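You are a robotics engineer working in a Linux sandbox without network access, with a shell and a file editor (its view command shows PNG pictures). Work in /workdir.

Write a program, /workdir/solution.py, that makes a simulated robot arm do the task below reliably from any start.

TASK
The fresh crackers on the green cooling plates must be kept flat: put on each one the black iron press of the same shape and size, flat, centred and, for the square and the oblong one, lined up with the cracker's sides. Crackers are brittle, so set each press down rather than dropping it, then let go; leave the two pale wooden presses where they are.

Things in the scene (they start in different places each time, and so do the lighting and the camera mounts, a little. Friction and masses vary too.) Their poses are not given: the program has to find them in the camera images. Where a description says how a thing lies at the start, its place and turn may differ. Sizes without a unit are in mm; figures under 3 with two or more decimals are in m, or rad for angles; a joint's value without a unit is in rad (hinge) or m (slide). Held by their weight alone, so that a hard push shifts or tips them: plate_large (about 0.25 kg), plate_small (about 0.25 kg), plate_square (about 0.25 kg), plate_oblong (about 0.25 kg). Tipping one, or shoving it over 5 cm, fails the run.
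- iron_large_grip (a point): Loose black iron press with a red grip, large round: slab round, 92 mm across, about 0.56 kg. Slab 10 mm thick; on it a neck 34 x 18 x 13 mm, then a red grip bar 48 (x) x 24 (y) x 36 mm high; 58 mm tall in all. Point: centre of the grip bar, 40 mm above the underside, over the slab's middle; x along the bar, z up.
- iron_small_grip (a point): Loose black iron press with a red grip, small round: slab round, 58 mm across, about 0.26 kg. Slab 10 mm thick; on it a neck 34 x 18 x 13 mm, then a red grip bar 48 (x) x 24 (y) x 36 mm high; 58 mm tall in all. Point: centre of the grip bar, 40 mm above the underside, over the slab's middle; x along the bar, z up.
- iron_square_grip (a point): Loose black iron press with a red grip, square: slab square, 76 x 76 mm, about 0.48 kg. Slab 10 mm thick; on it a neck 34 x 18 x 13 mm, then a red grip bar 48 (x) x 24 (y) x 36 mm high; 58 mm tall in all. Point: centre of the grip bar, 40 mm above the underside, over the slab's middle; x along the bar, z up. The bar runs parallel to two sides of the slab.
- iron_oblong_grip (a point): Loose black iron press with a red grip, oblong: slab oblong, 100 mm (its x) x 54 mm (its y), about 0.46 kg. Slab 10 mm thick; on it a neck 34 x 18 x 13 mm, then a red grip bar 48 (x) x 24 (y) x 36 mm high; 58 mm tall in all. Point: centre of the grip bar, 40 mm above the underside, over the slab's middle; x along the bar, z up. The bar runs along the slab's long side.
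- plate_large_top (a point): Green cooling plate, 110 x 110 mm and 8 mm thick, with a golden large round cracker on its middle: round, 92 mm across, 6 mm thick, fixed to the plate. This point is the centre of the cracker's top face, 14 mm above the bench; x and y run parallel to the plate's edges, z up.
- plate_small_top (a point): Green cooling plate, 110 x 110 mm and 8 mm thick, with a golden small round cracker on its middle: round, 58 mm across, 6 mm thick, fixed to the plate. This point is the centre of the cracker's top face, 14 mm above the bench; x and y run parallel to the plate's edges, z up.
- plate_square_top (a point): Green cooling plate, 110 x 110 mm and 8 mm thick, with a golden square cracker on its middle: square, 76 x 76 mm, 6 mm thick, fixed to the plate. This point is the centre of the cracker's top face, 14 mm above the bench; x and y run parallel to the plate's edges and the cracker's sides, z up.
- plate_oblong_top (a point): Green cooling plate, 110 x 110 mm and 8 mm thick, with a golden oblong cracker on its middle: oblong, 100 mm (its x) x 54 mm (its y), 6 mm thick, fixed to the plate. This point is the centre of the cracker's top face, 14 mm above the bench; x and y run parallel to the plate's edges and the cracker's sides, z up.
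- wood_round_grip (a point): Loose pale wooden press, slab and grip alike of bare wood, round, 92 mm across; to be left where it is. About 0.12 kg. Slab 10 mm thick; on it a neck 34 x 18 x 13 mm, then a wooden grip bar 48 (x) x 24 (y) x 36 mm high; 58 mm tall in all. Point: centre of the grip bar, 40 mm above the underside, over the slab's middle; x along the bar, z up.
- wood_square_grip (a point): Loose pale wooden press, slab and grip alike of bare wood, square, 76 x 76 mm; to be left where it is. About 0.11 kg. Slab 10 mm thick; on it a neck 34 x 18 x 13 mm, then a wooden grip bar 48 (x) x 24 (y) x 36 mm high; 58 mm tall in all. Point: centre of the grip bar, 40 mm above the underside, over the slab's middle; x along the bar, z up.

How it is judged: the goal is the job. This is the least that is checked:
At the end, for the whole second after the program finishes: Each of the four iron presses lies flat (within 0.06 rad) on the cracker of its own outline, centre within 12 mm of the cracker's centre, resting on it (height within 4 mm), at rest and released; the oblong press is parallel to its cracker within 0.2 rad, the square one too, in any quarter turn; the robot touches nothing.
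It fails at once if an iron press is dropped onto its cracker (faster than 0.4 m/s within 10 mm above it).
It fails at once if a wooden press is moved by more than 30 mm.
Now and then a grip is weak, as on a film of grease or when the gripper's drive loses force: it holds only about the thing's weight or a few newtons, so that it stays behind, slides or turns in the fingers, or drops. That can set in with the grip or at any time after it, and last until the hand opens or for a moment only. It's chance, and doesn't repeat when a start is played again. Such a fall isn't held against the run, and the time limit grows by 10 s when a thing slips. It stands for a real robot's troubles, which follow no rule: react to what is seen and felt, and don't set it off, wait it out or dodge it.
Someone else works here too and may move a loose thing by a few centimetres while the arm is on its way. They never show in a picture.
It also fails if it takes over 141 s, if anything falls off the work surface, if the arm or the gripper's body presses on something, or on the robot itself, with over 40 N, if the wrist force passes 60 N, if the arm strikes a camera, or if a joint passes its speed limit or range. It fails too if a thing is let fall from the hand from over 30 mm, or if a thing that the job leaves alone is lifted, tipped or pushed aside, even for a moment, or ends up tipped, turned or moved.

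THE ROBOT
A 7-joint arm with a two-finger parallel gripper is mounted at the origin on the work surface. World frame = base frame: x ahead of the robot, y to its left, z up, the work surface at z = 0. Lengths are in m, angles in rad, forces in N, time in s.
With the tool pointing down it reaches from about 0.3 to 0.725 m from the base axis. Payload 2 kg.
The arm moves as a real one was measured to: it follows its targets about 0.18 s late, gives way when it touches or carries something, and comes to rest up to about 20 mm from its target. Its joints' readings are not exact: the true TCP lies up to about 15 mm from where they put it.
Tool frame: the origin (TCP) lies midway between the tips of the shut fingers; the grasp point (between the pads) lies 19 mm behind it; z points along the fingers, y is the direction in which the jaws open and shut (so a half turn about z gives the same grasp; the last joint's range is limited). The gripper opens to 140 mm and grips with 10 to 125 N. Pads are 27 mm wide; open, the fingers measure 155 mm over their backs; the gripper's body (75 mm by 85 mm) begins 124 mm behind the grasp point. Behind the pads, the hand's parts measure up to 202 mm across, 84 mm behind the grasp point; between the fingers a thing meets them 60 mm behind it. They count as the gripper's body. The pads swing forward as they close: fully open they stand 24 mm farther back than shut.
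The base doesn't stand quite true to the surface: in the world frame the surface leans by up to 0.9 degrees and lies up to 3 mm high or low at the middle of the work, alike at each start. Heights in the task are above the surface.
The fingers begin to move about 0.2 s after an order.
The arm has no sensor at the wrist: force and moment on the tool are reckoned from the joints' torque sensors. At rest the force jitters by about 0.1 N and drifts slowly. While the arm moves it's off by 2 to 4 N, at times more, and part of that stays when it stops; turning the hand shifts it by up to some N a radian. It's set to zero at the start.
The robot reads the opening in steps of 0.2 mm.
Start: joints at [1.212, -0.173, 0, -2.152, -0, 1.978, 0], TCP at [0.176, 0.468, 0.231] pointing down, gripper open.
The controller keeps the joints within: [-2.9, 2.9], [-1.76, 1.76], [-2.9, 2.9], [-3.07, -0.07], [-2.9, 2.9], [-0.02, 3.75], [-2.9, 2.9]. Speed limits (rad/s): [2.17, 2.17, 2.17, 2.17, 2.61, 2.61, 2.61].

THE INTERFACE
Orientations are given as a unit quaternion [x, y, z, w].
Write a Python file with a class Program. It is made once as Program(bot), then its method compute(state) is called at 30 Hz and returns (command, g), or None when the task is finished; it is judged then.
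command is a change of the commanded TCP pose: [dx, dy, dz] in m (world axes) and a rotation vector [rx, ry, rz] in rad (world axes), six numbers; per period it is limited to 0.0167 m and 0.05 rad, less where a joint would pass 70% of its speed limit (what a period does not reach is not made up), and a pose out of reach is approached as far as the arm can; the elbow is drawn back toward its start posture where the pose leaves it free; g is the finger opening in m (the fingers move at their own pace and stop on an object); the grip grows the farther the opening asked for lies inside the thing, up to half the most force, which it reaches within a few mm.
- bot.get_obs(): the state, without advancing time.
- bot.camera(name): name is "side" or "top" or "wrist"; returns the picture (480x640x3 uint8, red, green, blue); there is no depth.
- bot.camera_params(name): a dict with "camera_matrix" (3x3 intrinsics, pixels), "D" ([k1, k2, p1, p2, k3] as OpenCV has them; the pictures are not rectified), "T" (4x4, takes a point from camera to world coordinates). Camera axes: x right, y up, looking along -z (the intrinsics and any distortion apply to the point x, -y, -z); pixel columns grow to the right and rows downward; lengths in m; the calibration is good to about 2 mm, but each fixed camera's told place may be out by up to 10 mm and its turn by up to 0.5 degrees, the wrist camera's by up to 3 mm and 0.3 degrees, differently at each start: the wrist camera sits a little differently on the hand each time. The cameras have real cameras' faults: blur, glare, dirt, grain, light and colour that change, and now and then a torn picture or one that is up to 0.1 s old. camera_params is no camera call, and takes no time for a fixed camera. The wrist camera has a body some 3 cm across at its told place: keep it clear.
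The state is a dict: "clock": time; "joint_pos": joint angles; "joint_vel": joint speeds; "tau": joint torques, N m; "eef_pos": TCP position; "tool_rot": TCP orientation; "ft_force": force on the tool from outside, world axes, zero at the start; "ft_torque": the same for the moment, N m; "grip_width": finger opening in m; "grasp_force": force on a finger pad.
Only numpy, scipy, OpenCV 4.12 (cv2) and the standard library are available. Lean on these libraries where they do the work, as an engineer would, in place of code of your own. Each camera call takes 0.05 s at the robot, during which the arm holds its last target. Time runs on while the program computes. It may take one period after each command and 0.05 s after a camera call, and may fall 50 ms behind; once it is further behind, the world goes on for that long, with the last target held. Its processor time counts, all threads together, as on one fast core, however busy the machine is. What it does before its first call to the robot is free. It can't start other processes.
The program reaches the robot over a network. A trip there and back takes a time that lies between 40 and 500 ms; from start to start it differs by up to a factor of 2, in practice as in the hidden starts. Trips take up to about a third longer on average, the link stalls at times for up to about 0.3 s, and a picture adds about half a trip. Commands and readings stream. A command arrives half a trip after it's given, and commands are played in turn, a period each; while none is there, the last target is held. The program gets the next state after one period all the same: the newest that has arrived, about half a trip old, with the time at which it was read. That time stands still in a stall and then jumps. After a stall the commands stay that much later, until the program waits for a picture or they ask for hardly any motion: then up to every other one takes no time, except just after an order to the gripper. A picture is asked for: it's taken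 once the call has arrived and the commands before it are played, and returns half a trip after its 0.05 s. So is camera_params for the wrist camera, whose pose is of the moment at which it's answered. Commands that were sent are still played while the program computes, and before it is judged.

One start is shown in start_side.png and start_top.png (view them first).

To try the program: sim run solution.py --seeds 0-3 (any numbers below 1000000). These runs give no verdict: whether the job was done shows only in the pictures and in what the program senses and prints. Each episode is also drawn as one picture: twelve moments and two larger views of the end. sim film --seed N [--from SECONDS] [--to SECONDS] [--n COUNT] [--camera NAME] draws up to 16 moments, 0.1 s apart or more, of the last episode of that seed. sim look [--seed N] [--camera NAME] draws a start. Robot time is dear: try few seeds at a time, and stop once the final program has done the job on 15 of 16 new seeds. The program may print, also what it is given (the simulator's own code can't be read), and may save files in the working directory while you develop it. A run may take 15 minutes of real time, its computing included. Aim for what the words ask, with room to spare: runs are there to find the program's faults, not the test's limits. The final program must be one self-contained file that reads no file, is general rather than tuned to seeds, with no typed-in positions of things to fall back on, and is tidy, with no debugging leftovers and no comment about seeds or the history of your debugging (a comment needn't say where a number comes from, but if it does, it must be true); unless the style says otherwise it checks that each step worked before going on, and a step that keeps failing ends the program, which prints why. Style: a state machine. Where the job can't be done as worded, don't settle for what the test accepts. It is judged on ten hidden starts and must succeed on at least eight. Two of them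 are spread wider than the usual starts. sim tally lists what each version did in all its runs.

View /workdir/start_side.png

View /workdir/start_top.png

```bash
cd /workdir; ls -la; sim --help; sim run --help; sim look --help; sim film --help; nproc; python3 -V
```

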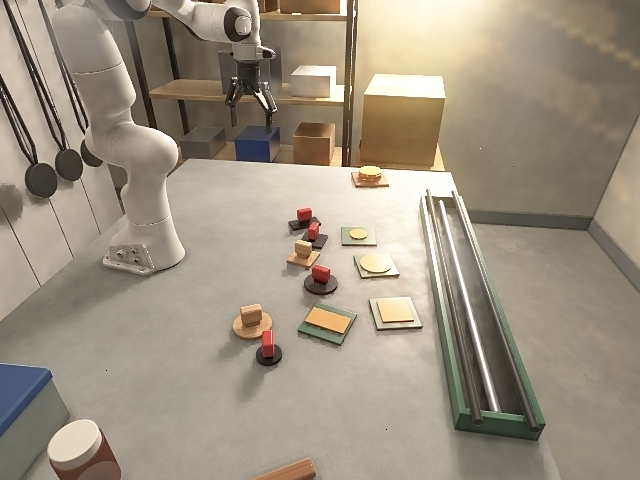

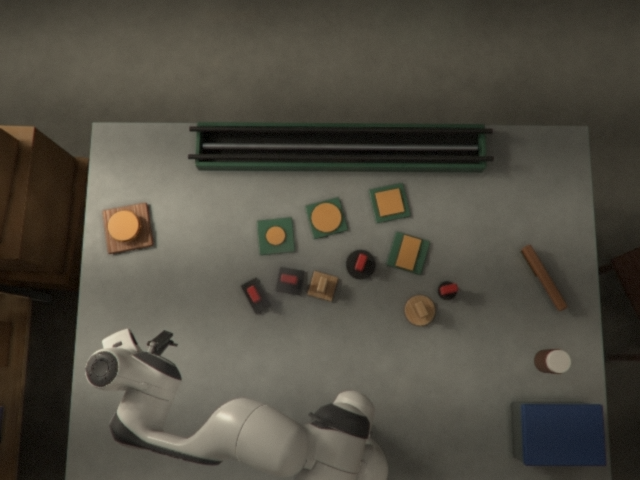

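```text
total 716
drwxr-xr-x  3 agent agent   4096 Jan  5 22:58 .
drwxr-xr-x 23 root  root    4096 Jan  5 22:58 ..
drwxr-xr-x  2 agent agent   4096 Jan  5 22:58 pics
-rw-r--r--  1 agent agent 366405 Jan  1  1970 start_side.png
-rw-r--r--  1 agent agent 349528 Jan  1  1970 start_top.png
usage: sim [-h] {run,look,film,tally} ...

positional arguments:
  {run,look,film,tally}

options:
  -h, --help            show this help message and exit
usage: sim run [-h] [--seeds SEEDS] [--film] program

positional arguments:
  program

options:
  -h, --help     show this help message and exit
  --seeds SEEDS
  --film
usage: sim look [-h] [--seed SEED] [--camera CAMERA]

options:
  -h, --help       show this help message and exit
  --seed SEED
  --camera CAMERA
usage: sim film [-h] [--seed SEED] [--from START] [--to STOP] [--n N]
                [--camera CAMERA]

options:
  -h, --help       show this help message and exit
  --seed SEED
  --from START
  --to STOP
  --n N
  --camera CAMERA
4
Python 3.13.15
```

```bash
cd /workdir; for s in 1 2 3 4 5 6; do sim look --seed $s --camera top; done; sim look --seed 1 --camera wrist; ls pics; sim tally
```

```text
picture: /workdir/pics/look_1.png
picture: /workdir/pics/look_2.png
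picture: /workdir/pics/look_3.png
picture: /workdir/pics/look_4.png
picture: /workdir/pics/look_5.png
picture: /workdir/pics/look_6.png
picture: /workdir/pics/look_7.png
look_1.png
look_2.png
look_3.png
look_4.png
look_5.png
look_6.png
look_7.png
no runs yet
```

```bash
cd /workdir; python3 -c "
import cv2,numpy as np
I=[cv2.imread(f'pics/look_{i}.png') for i in range(1,8)]
print([i.shape for i in I])
cv2.imwrite('m.png',np.vstack([np.hstack(I[:3]),np.hstack(I[3:6])]))"
```

View /workdir/m.png

View /workdir/pics/look_7.png

```text
[(480, 640, 3), (480, 640, 3), (480, 640, 3), (480, 640, 3), (480, 640, 3), (480, 640, 3), (480, 640, 3)]
```

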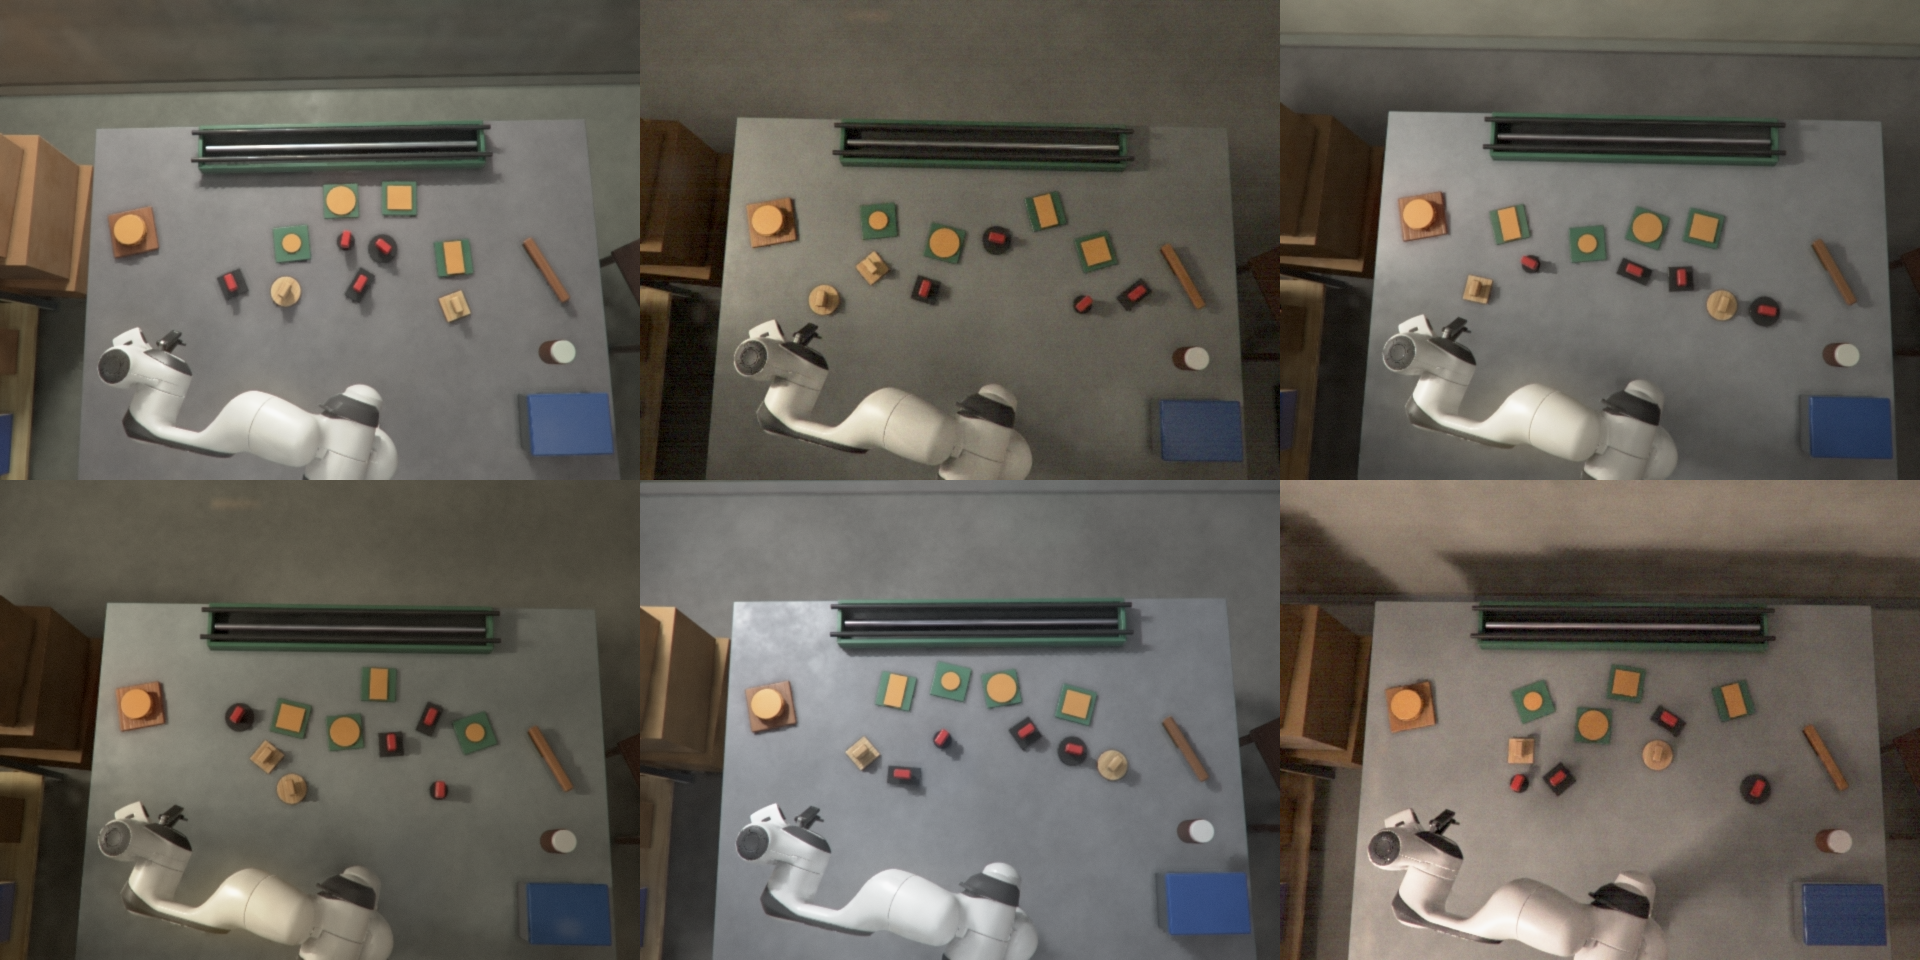

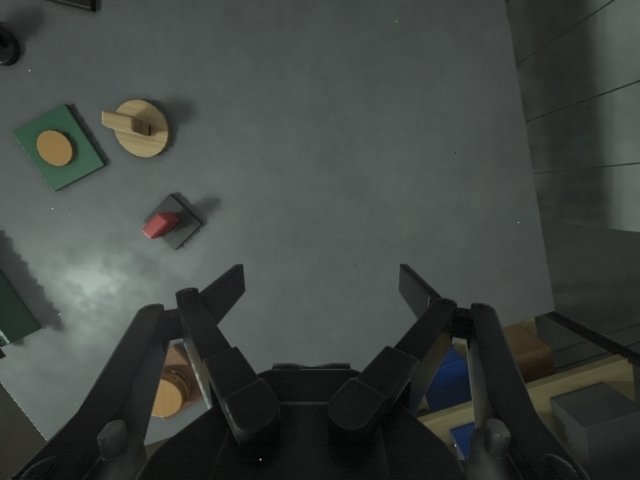

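```bash
cd /workdir; mkdir -p d; cat > probe.py <<'E'
import numpy as np, cv2, pickle, time
from scipy.spatial.transform import Rotation as R
np.set_printoptions(precision=4,suppress=True,linewidth=150)
class Program:
    def __init__(s,bot):
        s.bot=bot; s.g=s.run(); s.log=[]; s.pics=[]; s.w=0.14
    def snap(s,n):
        im=s.bot.camera(n); p=s.bot.camera_params(n); o=s.bot.get_obs()
        s.pics.append((n,im,p,o)); return im,p
    def compute(s,st):
        s.st=st
        try: c=next(s.g)
        except StopIteration:
            pickle.dump((s.log,s.pics),open('d/probe_%d.pkl'%int(time.time()),'wb')); return None
        s.log.append((st,s.p.copy(),s.r.as_quat(),s.w))
        return c,s.w
    def wait(s,t):
        for i in range(int(t*30)): yield np.zeros(6)
    def move(s,p,r,T):
        p0=s.p.copy(); r0=s.r; rv=(r*r0.inv()).as_rotvec(); n=int(T*30); u0=0
        for i in range(1,n+1):
            t=i/n; u=t**3*(10-15*t+6*t*t)
            s.p=p0+(p-p0)*u; s.r=R.from_rotvec(rv*u)*r0
            yield np.r_[(p-p0)*(u-u0),rv*(u-u0)]; u0=u
    def run(s):
        st=s.st; print(st); s.p=np.array(st['eef_pos']); s.r=R.from_quat(st['tool_rot']); print(s.r.as_matrix())
        for n in('side','wrist','top'):
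            im,p=s.snap(n); print(n,p,s.bot.get_obs()['clock'])
            if n=='wrist':
                H=np.eye(4);H[:3,:3]=s.r.as_matrix();H[:3,3]=s.p; print('handeye',np.linalg.inv(H)@np.array(p['T']))
        f=im.astype(float); m=((f[...,0]>1.9*f[...,1])&(f[...,0]>1.9*f[...,2])&(f[...,0]>70)).astype(np.uint8)
        n,l,stt,c=cv2.connectedComponentsWithStats(m); P=[]
        T=np.array(p['T'])
        for i in range(1,n):
            if stt[i,4]<50: continue
            u=cv2.undistortPoints(c[i].reshape(1,1,2),np.array(p['camera_matrix']),np.array(p['D']))[0,0]
            d=T[:3,:3]@[u[0],-u[1],-1]; x=T[:3,3]+d*(0.05-T[2,3])/d[2]
            if .3<np.hypot(*x[:2])<.72 and abs(x[1])<.5: P.append(x)
        P.sort(key=lambda x:-x[1]); print(P)
        down=lambda a:R.from_euler('z',a)*R.from_euler('x',np.pi)
        s.w=0.07
        for x in P:
            a=np.arctan2(x[1],x[0])
            for z in (0.2,0.11):
                yield from s.move(np.r_[x[:2],z],down(a),2.0 if z>.15 else 1.0)
                yield from s.wait(1.2)
                s.snap('wrist'); st=s.st
                print(st['clock'],s.p,np.array(st['eef_pos'])-s.p,(R.from_quat(st['tool_rot'])*s.r.inv()).as_rotvec(),st['ft_force'],st['joint_pos'],st['grip_width'])
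        yield from s.move(np.r_[.58,0,.13],down(0),2.0)
        for a,w in((0,.07),(1.2,0.024),(-1.2,0.0)):
            s.w=w
            yield from s.move(np.r_[.58,0,.13],down(a),3.2)
            yield from s.wait(1.2)
            s.snap('wrist'); st=s.st
            print(st['clock'],s.p,np.array(st['eef_pos'])-s.p,(R.from_quat(st['tool_rot'])*s.r.inv()).as_rotvec(),st['ft_force'],st['joint_pos'],st['grip_width'])
        s.snap('top');s.snap('side')
E
time sim run probe.py --seeds 1; ls d pics
```

```text
seed 1: ran (43.58 s, 0.06 s of it while the program computed)
  peaks (forces smoothed over 0.04 s; joint_speed as a share of its limit): {'wrist_N': 1.14, 'joint_speed': 0.53}
  printed:
    {'clock': 0.0, 'joint_pos': array([ 1.212 , -0.1719,  0.    , -2.1535,  0.    ,  1.9785, -0.    ]), 'joint_vel': array([-0.0008,  0.0001,  0.0012,  0.0008,  0.0005,  0.0009,  0.0006]), 'tau': array([  0.2572, -25.9417,   0.1905,  24.2593,   0.6874,   2.6466,   0.0399]), 'eef_pos': array([0.1753, 0.4673, 0.2296]), 'tool_rot': array([ 0.8219,  0.5696, -0.0013,  0.0009]), 'ft_force': array([0., 0., 0.]), 'ft_torque': array([ 0.0064, -0.0146,  0.0043]), 'grasp_force': 0.0, 'grip_width': 0.139957}
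    [[ 0.3511  0.9363 -0.0011]
     [ 0.9363 -0.3511 -0.003 ]
     [-0.0032 -0.     -1.    ]]
    side {'camera_matrix': array([[399.5,   0. , 321.1],
           [  0. , 399.5, 248.5],
           [  0. ,   0. ,   1. ]]), 'D': array([0.0338, 0.    , 0.    , 0.    , 0.    ]), 'T': array([[ 0.9958, -0.037 ,  0.0837,  0.599 ],
           [ 0.0901,  0.5562, -0.8262, -0.9203],
           [-0.016 ,  0.8302,  0.5572,  0.6963],
           [ 0.    ,  0.    ,  0.    ,  1.    ]])} 0.1583
    wrist {'camera_matrix': array([[232.456 ,   0.    , 328.9102],
           [  0.    , 232.369 , 244.1814],
           [  0.    ,   0.    ,   1.    ]]), 'D': array([0., 0., 0., 0., 0.]), 'T': array([[-0.9361, -0.3425, -0.0807,  0.1449],
           [ 0.3519, -0.9116, -0.2124,  0.3974],
           [-0.0008, -0.2272,  0.9738,  0.4546],
           [ 0.    ,  0.    ,  0.    ,  1.    ]])} 0.4833
    handeye [[ 0.0008 -0.9731 -0.2303 -0.0769]
     [-1.     -0.0006 -0.001  -0.0038]
     [ 0.0008  0.2303 -0.9731 -0.2248]
     [ 0.      0.      0.      1.    ]]
    top {'camera_matrix': array([[603.4667,   0.    , 337.5   ],
           [  0.    , 603.4667, 254.5667],
           [  0.    ,   0.    ,   1.    ]]), 'D': array([-0.0103,  0.    ,  0.    ,  0.    ,  0.    ]), 'T': array([[-0.0197,  0.9825, -0.1851,  0.1574],
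           [-0.9998, -0.0199,  0.0006,  0.0388],
           [-0.0031,  0.185 ,  0.9827,  1.8495],
           [ 0.    ,  0.    ,  0.    ,  1.    ]])} 0.7333
    [array([0.4189, 0.3631, 0.05  ]), array([0.5443, 0.0123, 0.05  ]), array([ 0.4086, -0.0281,  0.05  ]), array([ 0.5192, -0.1023,  0.05  ])]
    3.925 [0.4189 0.3631 0.2   ] [-0.0057 -0.0043 -0.0031] [-0.0037  0.0005  0.0041] [-2.7041  0.9045  0.0228] [ 0.8634 -0.0054 -0.1468 -2.0491 -0.0037  2.0409  0.    ] 0.070065
    6.5 [0.4189 0.3631 0.11  ] [-0.0002 -0.0023 -0.0029] [-0.0151 -0.0001  0.0043] [-3.2791  0.0091  1.0058] [ 0.7899  0.116  -0.0742 -2.1389 -0.0037  2.2447  0.    ] 0.070065
    10.0583 [0.5443 0.0123 0.2   ] [-0.0022  0.0028 -0.0037] [ 0.0049 -0.0174  0.0073] [-5.8902  1.2479  0.7655] [ 0.24   -0.0398 -0.2124 -2.0958 -0.0045  2.0744  0.    ] 0.070065
    12.6 [0.5443 0.0123 0.11  ] [-0.0027 -0.0012 -0.0026] [-0.0126  0.0096  0.0061] [-5.4181 -0.4382  1.0203] [ 0.1302  0.0855 -0.1046 -2.1787 -0.0045  2.2538  0.    ] 0.070065
    16.15 [ 0.4086 -0.0281  0.2   ] [ 0.0068  0.0046 -0.0036] [ 0.0145 -0.0058  0.0152] [-6.209  -0.0277 -0.8919] [-0.0037 -0.4129 -0.0592 -2.4753 -0.0101  2.0677  0.0004] 0.070065
    18.7333 [ 0.4086 -0.0281  0.11  ] [-0.0037  0.0027 -0.0005] [0.0048 0.0078 0.0109] [-5.6267  1.4875  1.6525] [-0.0279 -0.3128 -0.0382 -2.6233 -0.0101  2.3026  0.0004] 0.070065
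    22.3167 [ 0.5192 -0.1023  0.2   ] [-0.0024  0.0011 -0.0037] [-0.0074 -0.0169  0.0095] [-6.3363  2.0489 -0.0482] [-0.1342 -0.0861 -0.0556 -2.1506 -0.0101  2.0826  0.0004] 0.070065
    24.85 [ 0.5192 -0.1023  0.11  ] [-0.0032  0.0001 -0.0022] [-0.0072  0.0112  0.0098] [-5.9672  1.5127  0.1014] [-0.1559  0.0411 -0.0351 -2.2344 -0.0101  2.2659  0.0004] 0.070065
    31.5917 [0.58 0.   0.13] [-0.003  -0.0002 -0.0027] [-0.0047 -0.017   0.008 ] [-4.8779  0.9761 -1.0194] [-0.0232  0.1334  0.0259 -2.0648 -0.0101  2.2152  0.0004] 0.070065
    36.3417 [0.58 0.   0.13] [-0.0037  0.0018 -0.003 ] [-0.0029 -0.0129 -0.0174] [-0.7062  0.5347  0.9423] [-0.0316  0.1352  0.0372 -2.062  -0.0101  2.21   -1.1713] 0.024047
    41.0833 [0.58 0.   0.13] [-0.0035 -0.0019 -0.0028] [-0.013  -0.0131  0.0224] [-7.8605  6.7644  0.1896] [ 0.0761  0.1355 -0.0751 -2.0617 -0.0034  2.21    1.1814] 0.0
seed 1 drawn, picture: /workdir/pics/film_1_1.png
1 run
d:
probe_1799216277.pkl

pics:
film_1_1.png
look_1.png
look_2.png
look_3.png
look_4.png
look_5.png
look_6.png
look_7.png

real	0m37.941s
user	0m0.019s
sys	0m0.031s
```

```bash
cd /workdir; cat > v.py <<'E'
import pickle,glob,cv2,numpy as np
from scipy.spatial.transform import Rotation as R
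np.set_printoptions(precision=4,suppress=True,linewidth=170)
log,pics=pickle.load(open(glob.glob('d/probe*')[0],'rb'))
I=[p[1][...,::-1] for p in pics[3:15]]
cv2.imwrite('m.png',np.vstack([np.hstack(I[i:i+3]) for i in range(0,12,3)]))
for n,im,p,o in pics:
    if n=='wrist':
        H=np.eye(4);H[:3,:3]=R.from_quat(o['tool_rot']).as_matrix();H[:3,3]=o['eef_pos']; X=np.linalg.inv(H)@p['T']; print(X[:3,3],R.from_matrix(X[:3,:3]).as_rotvec())
for st,p,q,w in log[160:330:3]: print(round(st['clock'],3),p,st['eef_pos']-p,st['ft_force'],st['ft_torque'])
E
python3 v.py; python3 -c "import matplotlib"
```

View /workdir/m.png

View /workdir/pics/film_1_1.png

```text
[-0.0769 -0.0038 -0.2248] [ 2.0986 -2.0972 -0.2439]
[-0.0769 -0.0038 -0.2248] [ 2.0986 -2.0972 -0.2439]
[-0.0769 -0.0038 -0.2248] [ 2.0986 -2.0972 -0.2439]
[-0.0769 -0.0038 -0.2248] [ 2.0986 -2.0972 -0.2439]
[-0.0769 -0.0038 -0.2248] [ 2.0986 -2.0972 -0.2439]
[-0.0769 -0.0038 -0.2248] [ 2.0986 -2.0972 -0.2439]
[-0.0769 -0.0038 -0.2248] [ 2.0986 -2.0972 -0.2439]
[-0.0769 -0.0038 -0.2248] [ 2.0986 -2.0972 -0.2439]
[-0.0769 -0.0038 -0.2248] [ 2.0986 -2.0972 -0.2439]
[-0.0769 -0.0038 -0.2248] [ 2.0986 -2.0972 -0.2439]
[-0.0769 -0.0038 -0.2248] [ 2.0986 -2.0972 -0.2439]
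[-0.0769 -0.0038 -0.2248] [ 2.0986 -2.0972 -0.2439]
6.433 [0.4189 0.3631 0.11  ] [-0.0001 -0.0023 -0.0029] [-3.5621  0.3961  1.0676] [0.0695 0.0621 0.1647]
6.892 [0.4189 0.363  0.11  ] [-0.0003 -0.002  -0.003 ] [-2.9078  0.3145  1.1445] [0.0719 0.0319 0.1212]
6.983 [0.4195 0.3613 0.1105] [-0.0009 -0.0004 -0.0034] [-2.6376  0.4094  1.0988] [0.0667 0.0093 0.1025]
7.083 [0.4213 0.3564 0.1117] [-0.0027  0.0046 -0.0047] [-2.5875  0.1932  1.2004] [0.0542 0.0319 0.1092]
7.167 [0.4246 0.347  0.1141] [-0.006   0.014  -0.0071] [-2.7851  0.3339  0.8482] [0.0695 0.0332 0.1154]
7.292 [0.4298 0.3327 0.1178] [-0.0103  0.0273 -0.0108] [-3.4308  0.358   1.1052] [0.0965 0.0775 0.1288]
7.392 [0.4367 0.3134 0.1228] [-0.0148  0.0438 -0.0157] [-2.882   0.0077  0.3145] [0.0623 0.0858 0.0818]
7.475 [0.4452 0.2895 0.1289] [-0.02    0.0639 -0.0214] [-3.8709  1.5058 -0.8415] [0.0869 0.2145 0.1805]
7.592 [0.4551 0.2617 0.136 ] [-0.0233  0.0817 -0.0266] [-1.4182  2.2538 -1.029 ] [0.1688 0.1796 0.142 ]
7.692 [0.4661 0.231  0.1439] [-0.026   0.0974 -0.031 ] [-2.7713  3.1442 -0.9934] [0.1606 0.191  0.2782]
7.792 [0.4777 0.1987 0.1522] [-0.0271  0.1088 -0.034 ] [-1.9605  2.1839 -1.3455] [0.0947 0.2018 0.1866]
7.858 [0.4894 0.1658 0.1606] [-0.0316  0.1243 -0.0379] [-2.5299 -0.0282 -0.5672] [0.0556 0.143  0.0241]
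7.992 [0.5008 0.1339 0.1688] [-0.0284  0.1164 -0.0352] [-2.4891  1.2589  0.5807] [0.0495 0.0892 0.1295]
8.083 [0.5115 0.1041 0.1765] [-0.0289  0.1165 -0.0346] [-3.2033  0.3917 -0.4891] [-0.0194  0.1652  0.0868]
8.192 [0.521  0.0775 0.1833] [-0.0268  0.107  -0.0317] [-2.8567  2.1994 -0.6834] [0.0032 0.1809 0.2125]
8.275 [0.529 0.055 0.189] [-0.0273  0.1017 -0.0311] [-3.58   -1.0839  0.3265] [-0.1122  0.1353 -0.0404]
8.392 [0.5353 0.0374 0.1936] [-0.0246  0.0824 -0.0278] [-5.1175  1.1598 -1.4193] [-0.0629  0.3394  0.1425]
8.492 [0.5399 0.0247 0.1968] [-0.0212  0.0667 -0.0242] [-3.7109 -0.5004  0.011 ] [-0.1514  0.1226 -0.0335]
8.583 [0.5427 0.0169 0.1988] [-0.0176  0.0521 -0.0197] [-4.7942  0.6759 -0.9357] [-0.1142  0.2877  0.0557]
8.692 [0.544  0.0132 0.1998] [-0.0131  0.0342 -0.0131] [-5.6174  0.919  -0.5155] [-0.111   0.281   0.0672]
8.775 [0.5443 0.0123 0.2   ] [-0.01    0.0225 -0.0084] [-4.86    1.5879 -0.4114] [-0.0749  0.2801  0.1268]
8.892 [0.5443 0.0123 0.2   ] [-0.0063  0.0106 -0.0039] [-5.7379  1.2825  0.6211] [-0.0837  0.2488  0.06  ]
8.992 [0.5443 0.0123 0.2   ] [-0.0042  0.0049 -0.0026] [-5.2066  2.0132 -1.1174] [-0.0131  0.3735  0.072 ]
9.092 [0.5443 0.0123 0.2   ] [-0.0029  0.0025 -0.0027] [-4.2466  0.2466 -0.6148] [-0.0455  0.2672 -0.0243]
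9.192 [0.5443 0.0123 0.2   ] [-0.0024  0.0024 -0.0034] [-4.8359  0.1677  0.9873] [-0.0583  0.1562 -0.0879]
9.283 [0.5443 0.0123 0.2   ] [-0.0023  0.0029 -0.0039] [-5.4409  1.3827  0.1246] [ 0.0108  0.2491 -0.0102]
9.392 [0.5443 0.0123 0.2   ] [-0.0022  0.0034 -0.0041] [-5.5919  1.2039  0.3221] [ 0.0013  0.2342 -0.0344]
9.483 [0.5443 0.0123 0.2   ] [-0.0022  0.0034 -0.004 ] [-5.2743  0.786   0.339 ] [-0.0086  0.2353 -0.0367]
9.583 [0.5443 0.0123 0.2   ] [-0.0022  0.0032 -0.0039] [-5.556   1.3692  0.554 ] [-0.0053  0.2141 -0.0155]
9.683 [0.5443 0.0123 0.2   ] [-0.0022  0.003  -0.0039] [-5.0645  1.3257  0.8357] [-0.0088  0.1789  0.0076]
9.792 [0.5443 0.0123 0.2   ] [-0.0022  0.0029 -0.0038] [-5.7056  1.3356  1.0422] [-0.0123  0.1828 -0.0055]
9.892 [0.5443 0.0123 0.2   ] [-0.0022  0.0028 -0.0038] [-5.8157  1.3693  0.8686] [-0.0174  0.2015 -0.0208]
9.983 [0.5443 0.0123 0.2   ] [-0.0022  0.0028 -0.0038] [-5.9932  1.29    0.673 ] [-0.0085  0.2134 -0.0455]
10.433 [0.5443 0.0123 0.1998] [-0.0022  0.0026 -0.0034] [-5.3858  0.9567  0.981 ] [-0.0189  0.1903 -0.0295]
10.542 [0.5443 0.0123 0.1968] [-0.0022  0.0026 -0.0005] [-5.4694  1.0569  0.8689] [-0.0191  0.1911  0.0058]
10.642 [0.5443 0.0123 0.189 ] [-0.0022  0.0026  0.0073] [-5.2933  0.9192  0.7772] [-0.0168  0.2073 -0.023 ]
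10.733 [0.5443 0.0123 0.1765] [-0.0022  0.0026  0.0198] [-4.9527  0.8171  0.9534] [-0.0027  0.1895 -0.0418]
10.842 [0.5443 0.0123 0.1606] [-0.0025  0.0024  0.0343] [-3.9413  1.4423  1.3142] [0.0208 0.1346 0.0407]
10.933 [0.5443 0.0123 0.1439] [-0.0034  0.002   0.0476] [-4.6932  0.4819  0.4142] [-0.0084  0.262  -0.0637]
11.033 [0.5443 0.0123 0.1289] [-0.0037  0.0014  0.0553] [-4.2052  1.8616  1.2812] [0.037  0.1467 0.0598]
11.142 [0.5443 0.0123 0.1178] [-0.0024  0.0007  0.0536] [-4.989  -0.2358  0.964 ] [-0.0159  0.1748 -0.1413]
11.217 [0.5443 0.0123 0.1117] [-0.0018  0.0003  0.0478] [-5.5868 -0.4637  0.787 ] [-0.0109  0.1734 -0.1673]
11.333 [0.5443 0.0123 0.11  ] [-0.0018 -0.0005  0.0292] [-4.3694  1.1333  1.7862] [-0.0021 -0.0003 -0.0254]
11.433 [0.5443 0.0123 0.11  ] [-0.0024 -0.0011  0.0138] [-5.4309 -0.1029 -0.9276] [ 0.0163  0.215  -0.1263]
11.542 [0.5443 0.0123 0.11  ] [-0.0029 -0.0016  0.0025] [-5.0626  1.5466 -0.579 ] [0.0441 0.1683 0.015 ]
11.642 [0.5443 0.0123 0.11  ] [-0.0032 -0.0018 -0.0021] [-4.8014  0.4876 -0.2384] [ 0.0293  0.152  -0.0728]
11.725 [0.5443 0.0123 0.11  ] [-0.0031 -0.0018 -0.0026] [-4.903   0.0696  0.3664] [ 0.0387  0.1916 -0.1232]
11.842 [0.5443 0.0123 0.11  ] [-0.0028 -0.0018 -0.0025] [-5.4617 -0.4944 -0.36  ] [ 0.0191  0.2287 -0.1451]
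11.933 [0.5443 0.0123 0.11  ] [-0.0027 -0.0018 -0.0025] [-5.1291 -0.4118 -0.2911] [ 0.0252  0.2301 -0.1515]
12.042 [0.5443 0.0123 0.11  ] [-0.0027 -0.0017 -0.0025] [-4.931  -0.7108 -0.2847] [ 0.0041  0.2243 -0.1542]
12.142 [0.5443 0.0123 0.11  ] [-0.0027 -0.0016 -0.0026] [-5.0835 -0.7285 -0.206 ] [ 0.0089  0.1982 -0.1738]
12.233 [0.5443 0.0123 0.11  ] [-0.0027 -0.0015 -0.0026] [-5.2257 -0.4232  0.0156] [ 0.0193  0.2132 -0.1405]
12.342 [0.5443 0.0123 0.11  ] [-0.0027 -0.0014 -0.0026] [-5.0455 -0.7546  0.1541] [-0.0092  0.1834 -0.1568]
12.417 [0.5443 0.0123 0.11  ] [-0.0027 -0.0013 -0.0026] [-5.1848 -0.8456  0.3772] [-0.0044  0.1843 -0.1469]
12.533 [0.5443 0.0123 0.11  ] [-0.0027 -0.0013 -0.0026] [-5.3074 -0.5688  0.7677] [-0.0302  0.1232 -0.1554]
12.992 [0.5443 0.0123 0.11  ] [-0.0027 -0.001  -0.0027] [-5.4805 -0.2114  1.1373] [-0.0113  0.1235 -0.1182]
13.075 [0.5436 0.0121 0.1105] [-0.002  -0.0008 -0.0031] [-5.6067 -0.0841  1.1825] [-0.0222  0.1215 -0.124 ]
Traceback (most recent call last):
  File "<string>", line 1, in <module>
    import matplotlib
ModuleNotFoundError: No module named 'matplotlib'
```

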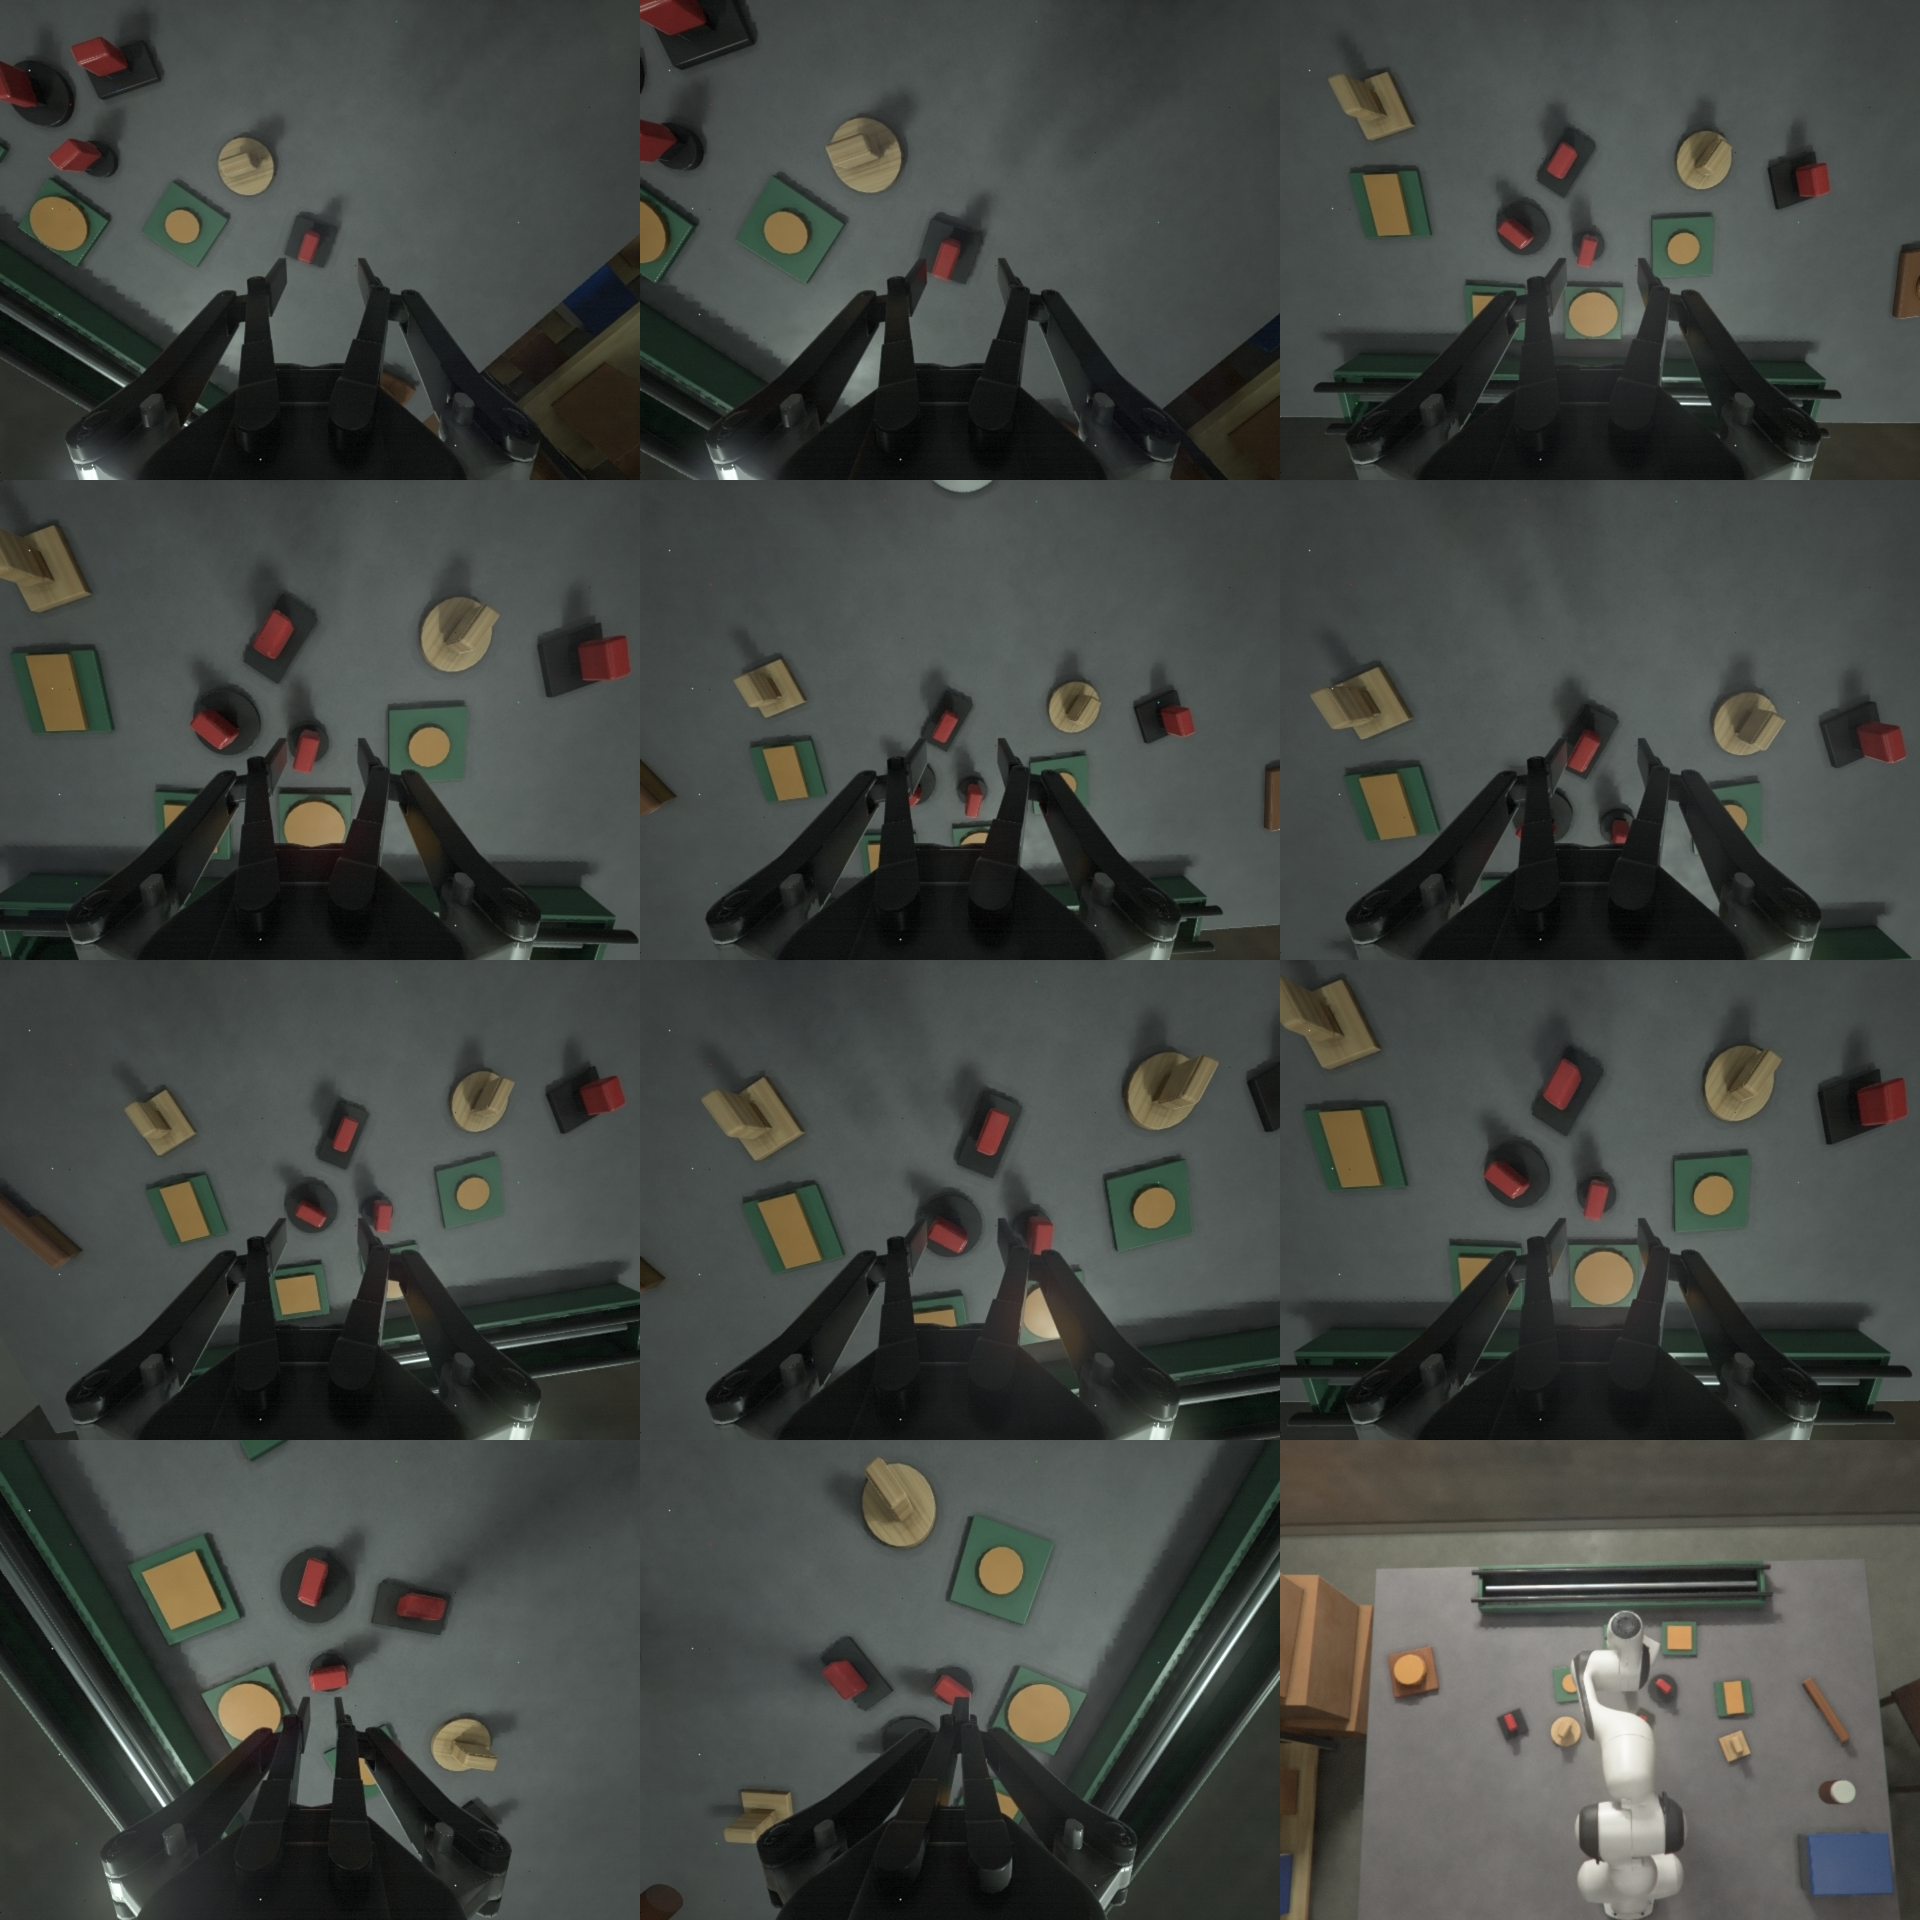

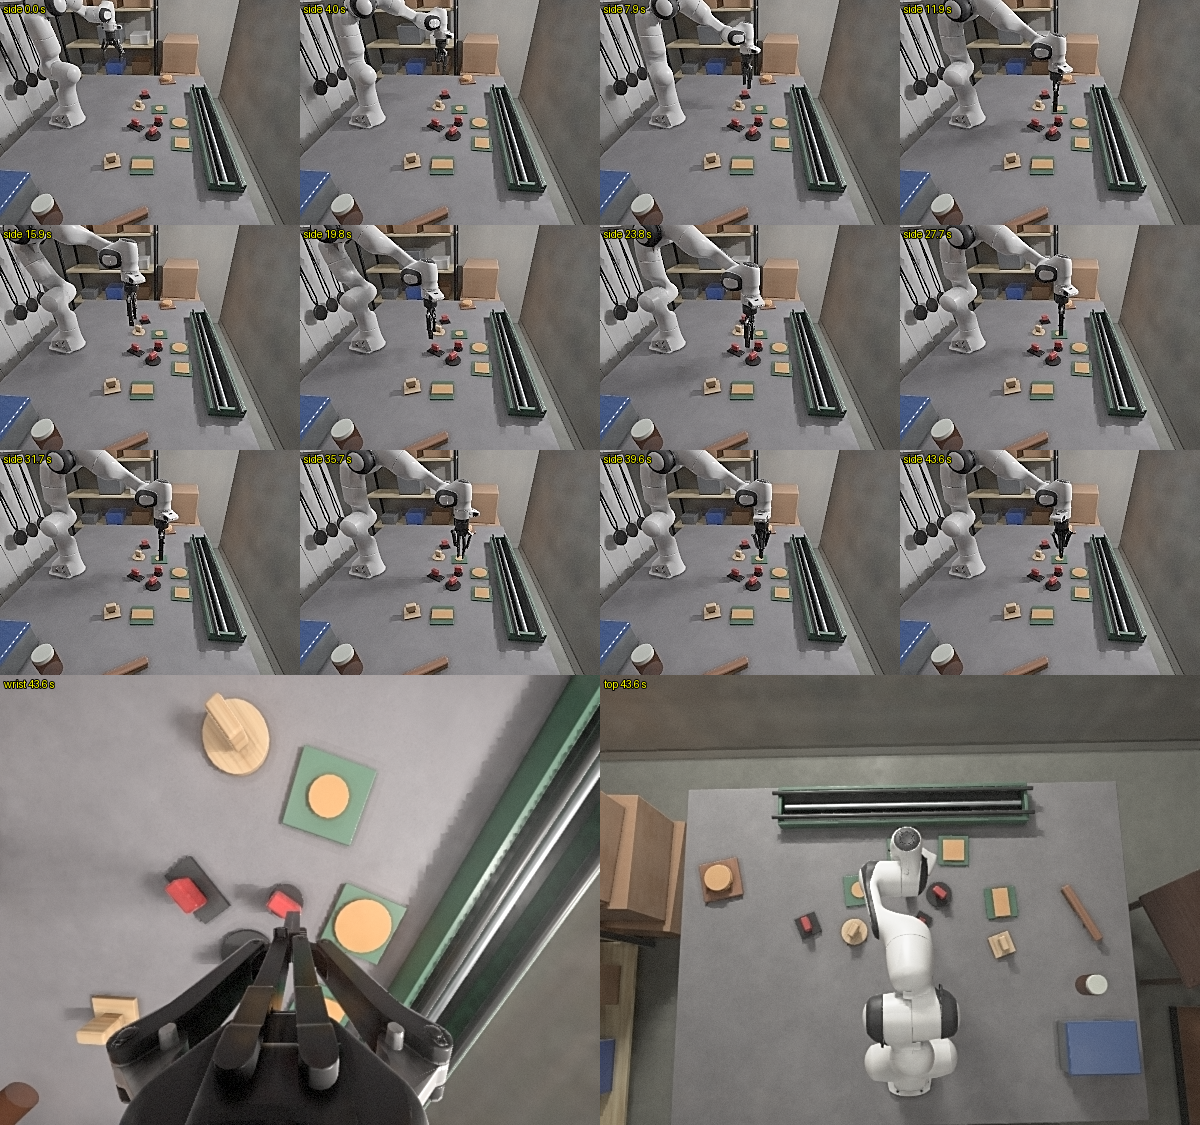

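```bash
cd /workdir; cat > v.py <<'E'
import pickle,glob,cv2,numpy as np
log,pics=pickle.load(open(glob.glob('d/probe*')[0],'rb'))
rows=[]
for im,(x,y) in ((pics[6][1],(170,100)),(pics[4][1],(90,110)),(cv2.imread('pics/look_2.png')[...,::-1],(210,160))):
    f=cv2.GaussianBlur(im.astype(np.float32),(0,0),0.7); med=np.median(f[100:300,200:450].reshape(-1,3),0); print(med); f/=med
    r,g,b=f[...,0],f[...,1],f[...,2]
    F=[f*100,(r-g)/(r+g+.3)*300+128,(g-b)/(g+b+.3)*300+128]
    F=[np.clip(a if a.ndim==3 else np.dstack([a]*3),0,255).astype(np.uint8)[y:y+200,x:x+310,::-1] for a in F]
    rows.append(cv2.resize(np.hstack(F),None,fx=2,fy=2,interpolation=cv2.INTER_NEAREST))
cv2.imwrite('m.png',np.vstack(rows))
E
python3 v.py; for s in $(seq 7 24); do sim look --seed $s --camera top >/dev/null; done; ls pics | wc -l
```

View /workdir/m.png

```text
[82.99289 89.0475  82.57507]
[82.646866 88.93768  86.07816 ]
[98.71882 93.66928 79.54781]
26
```

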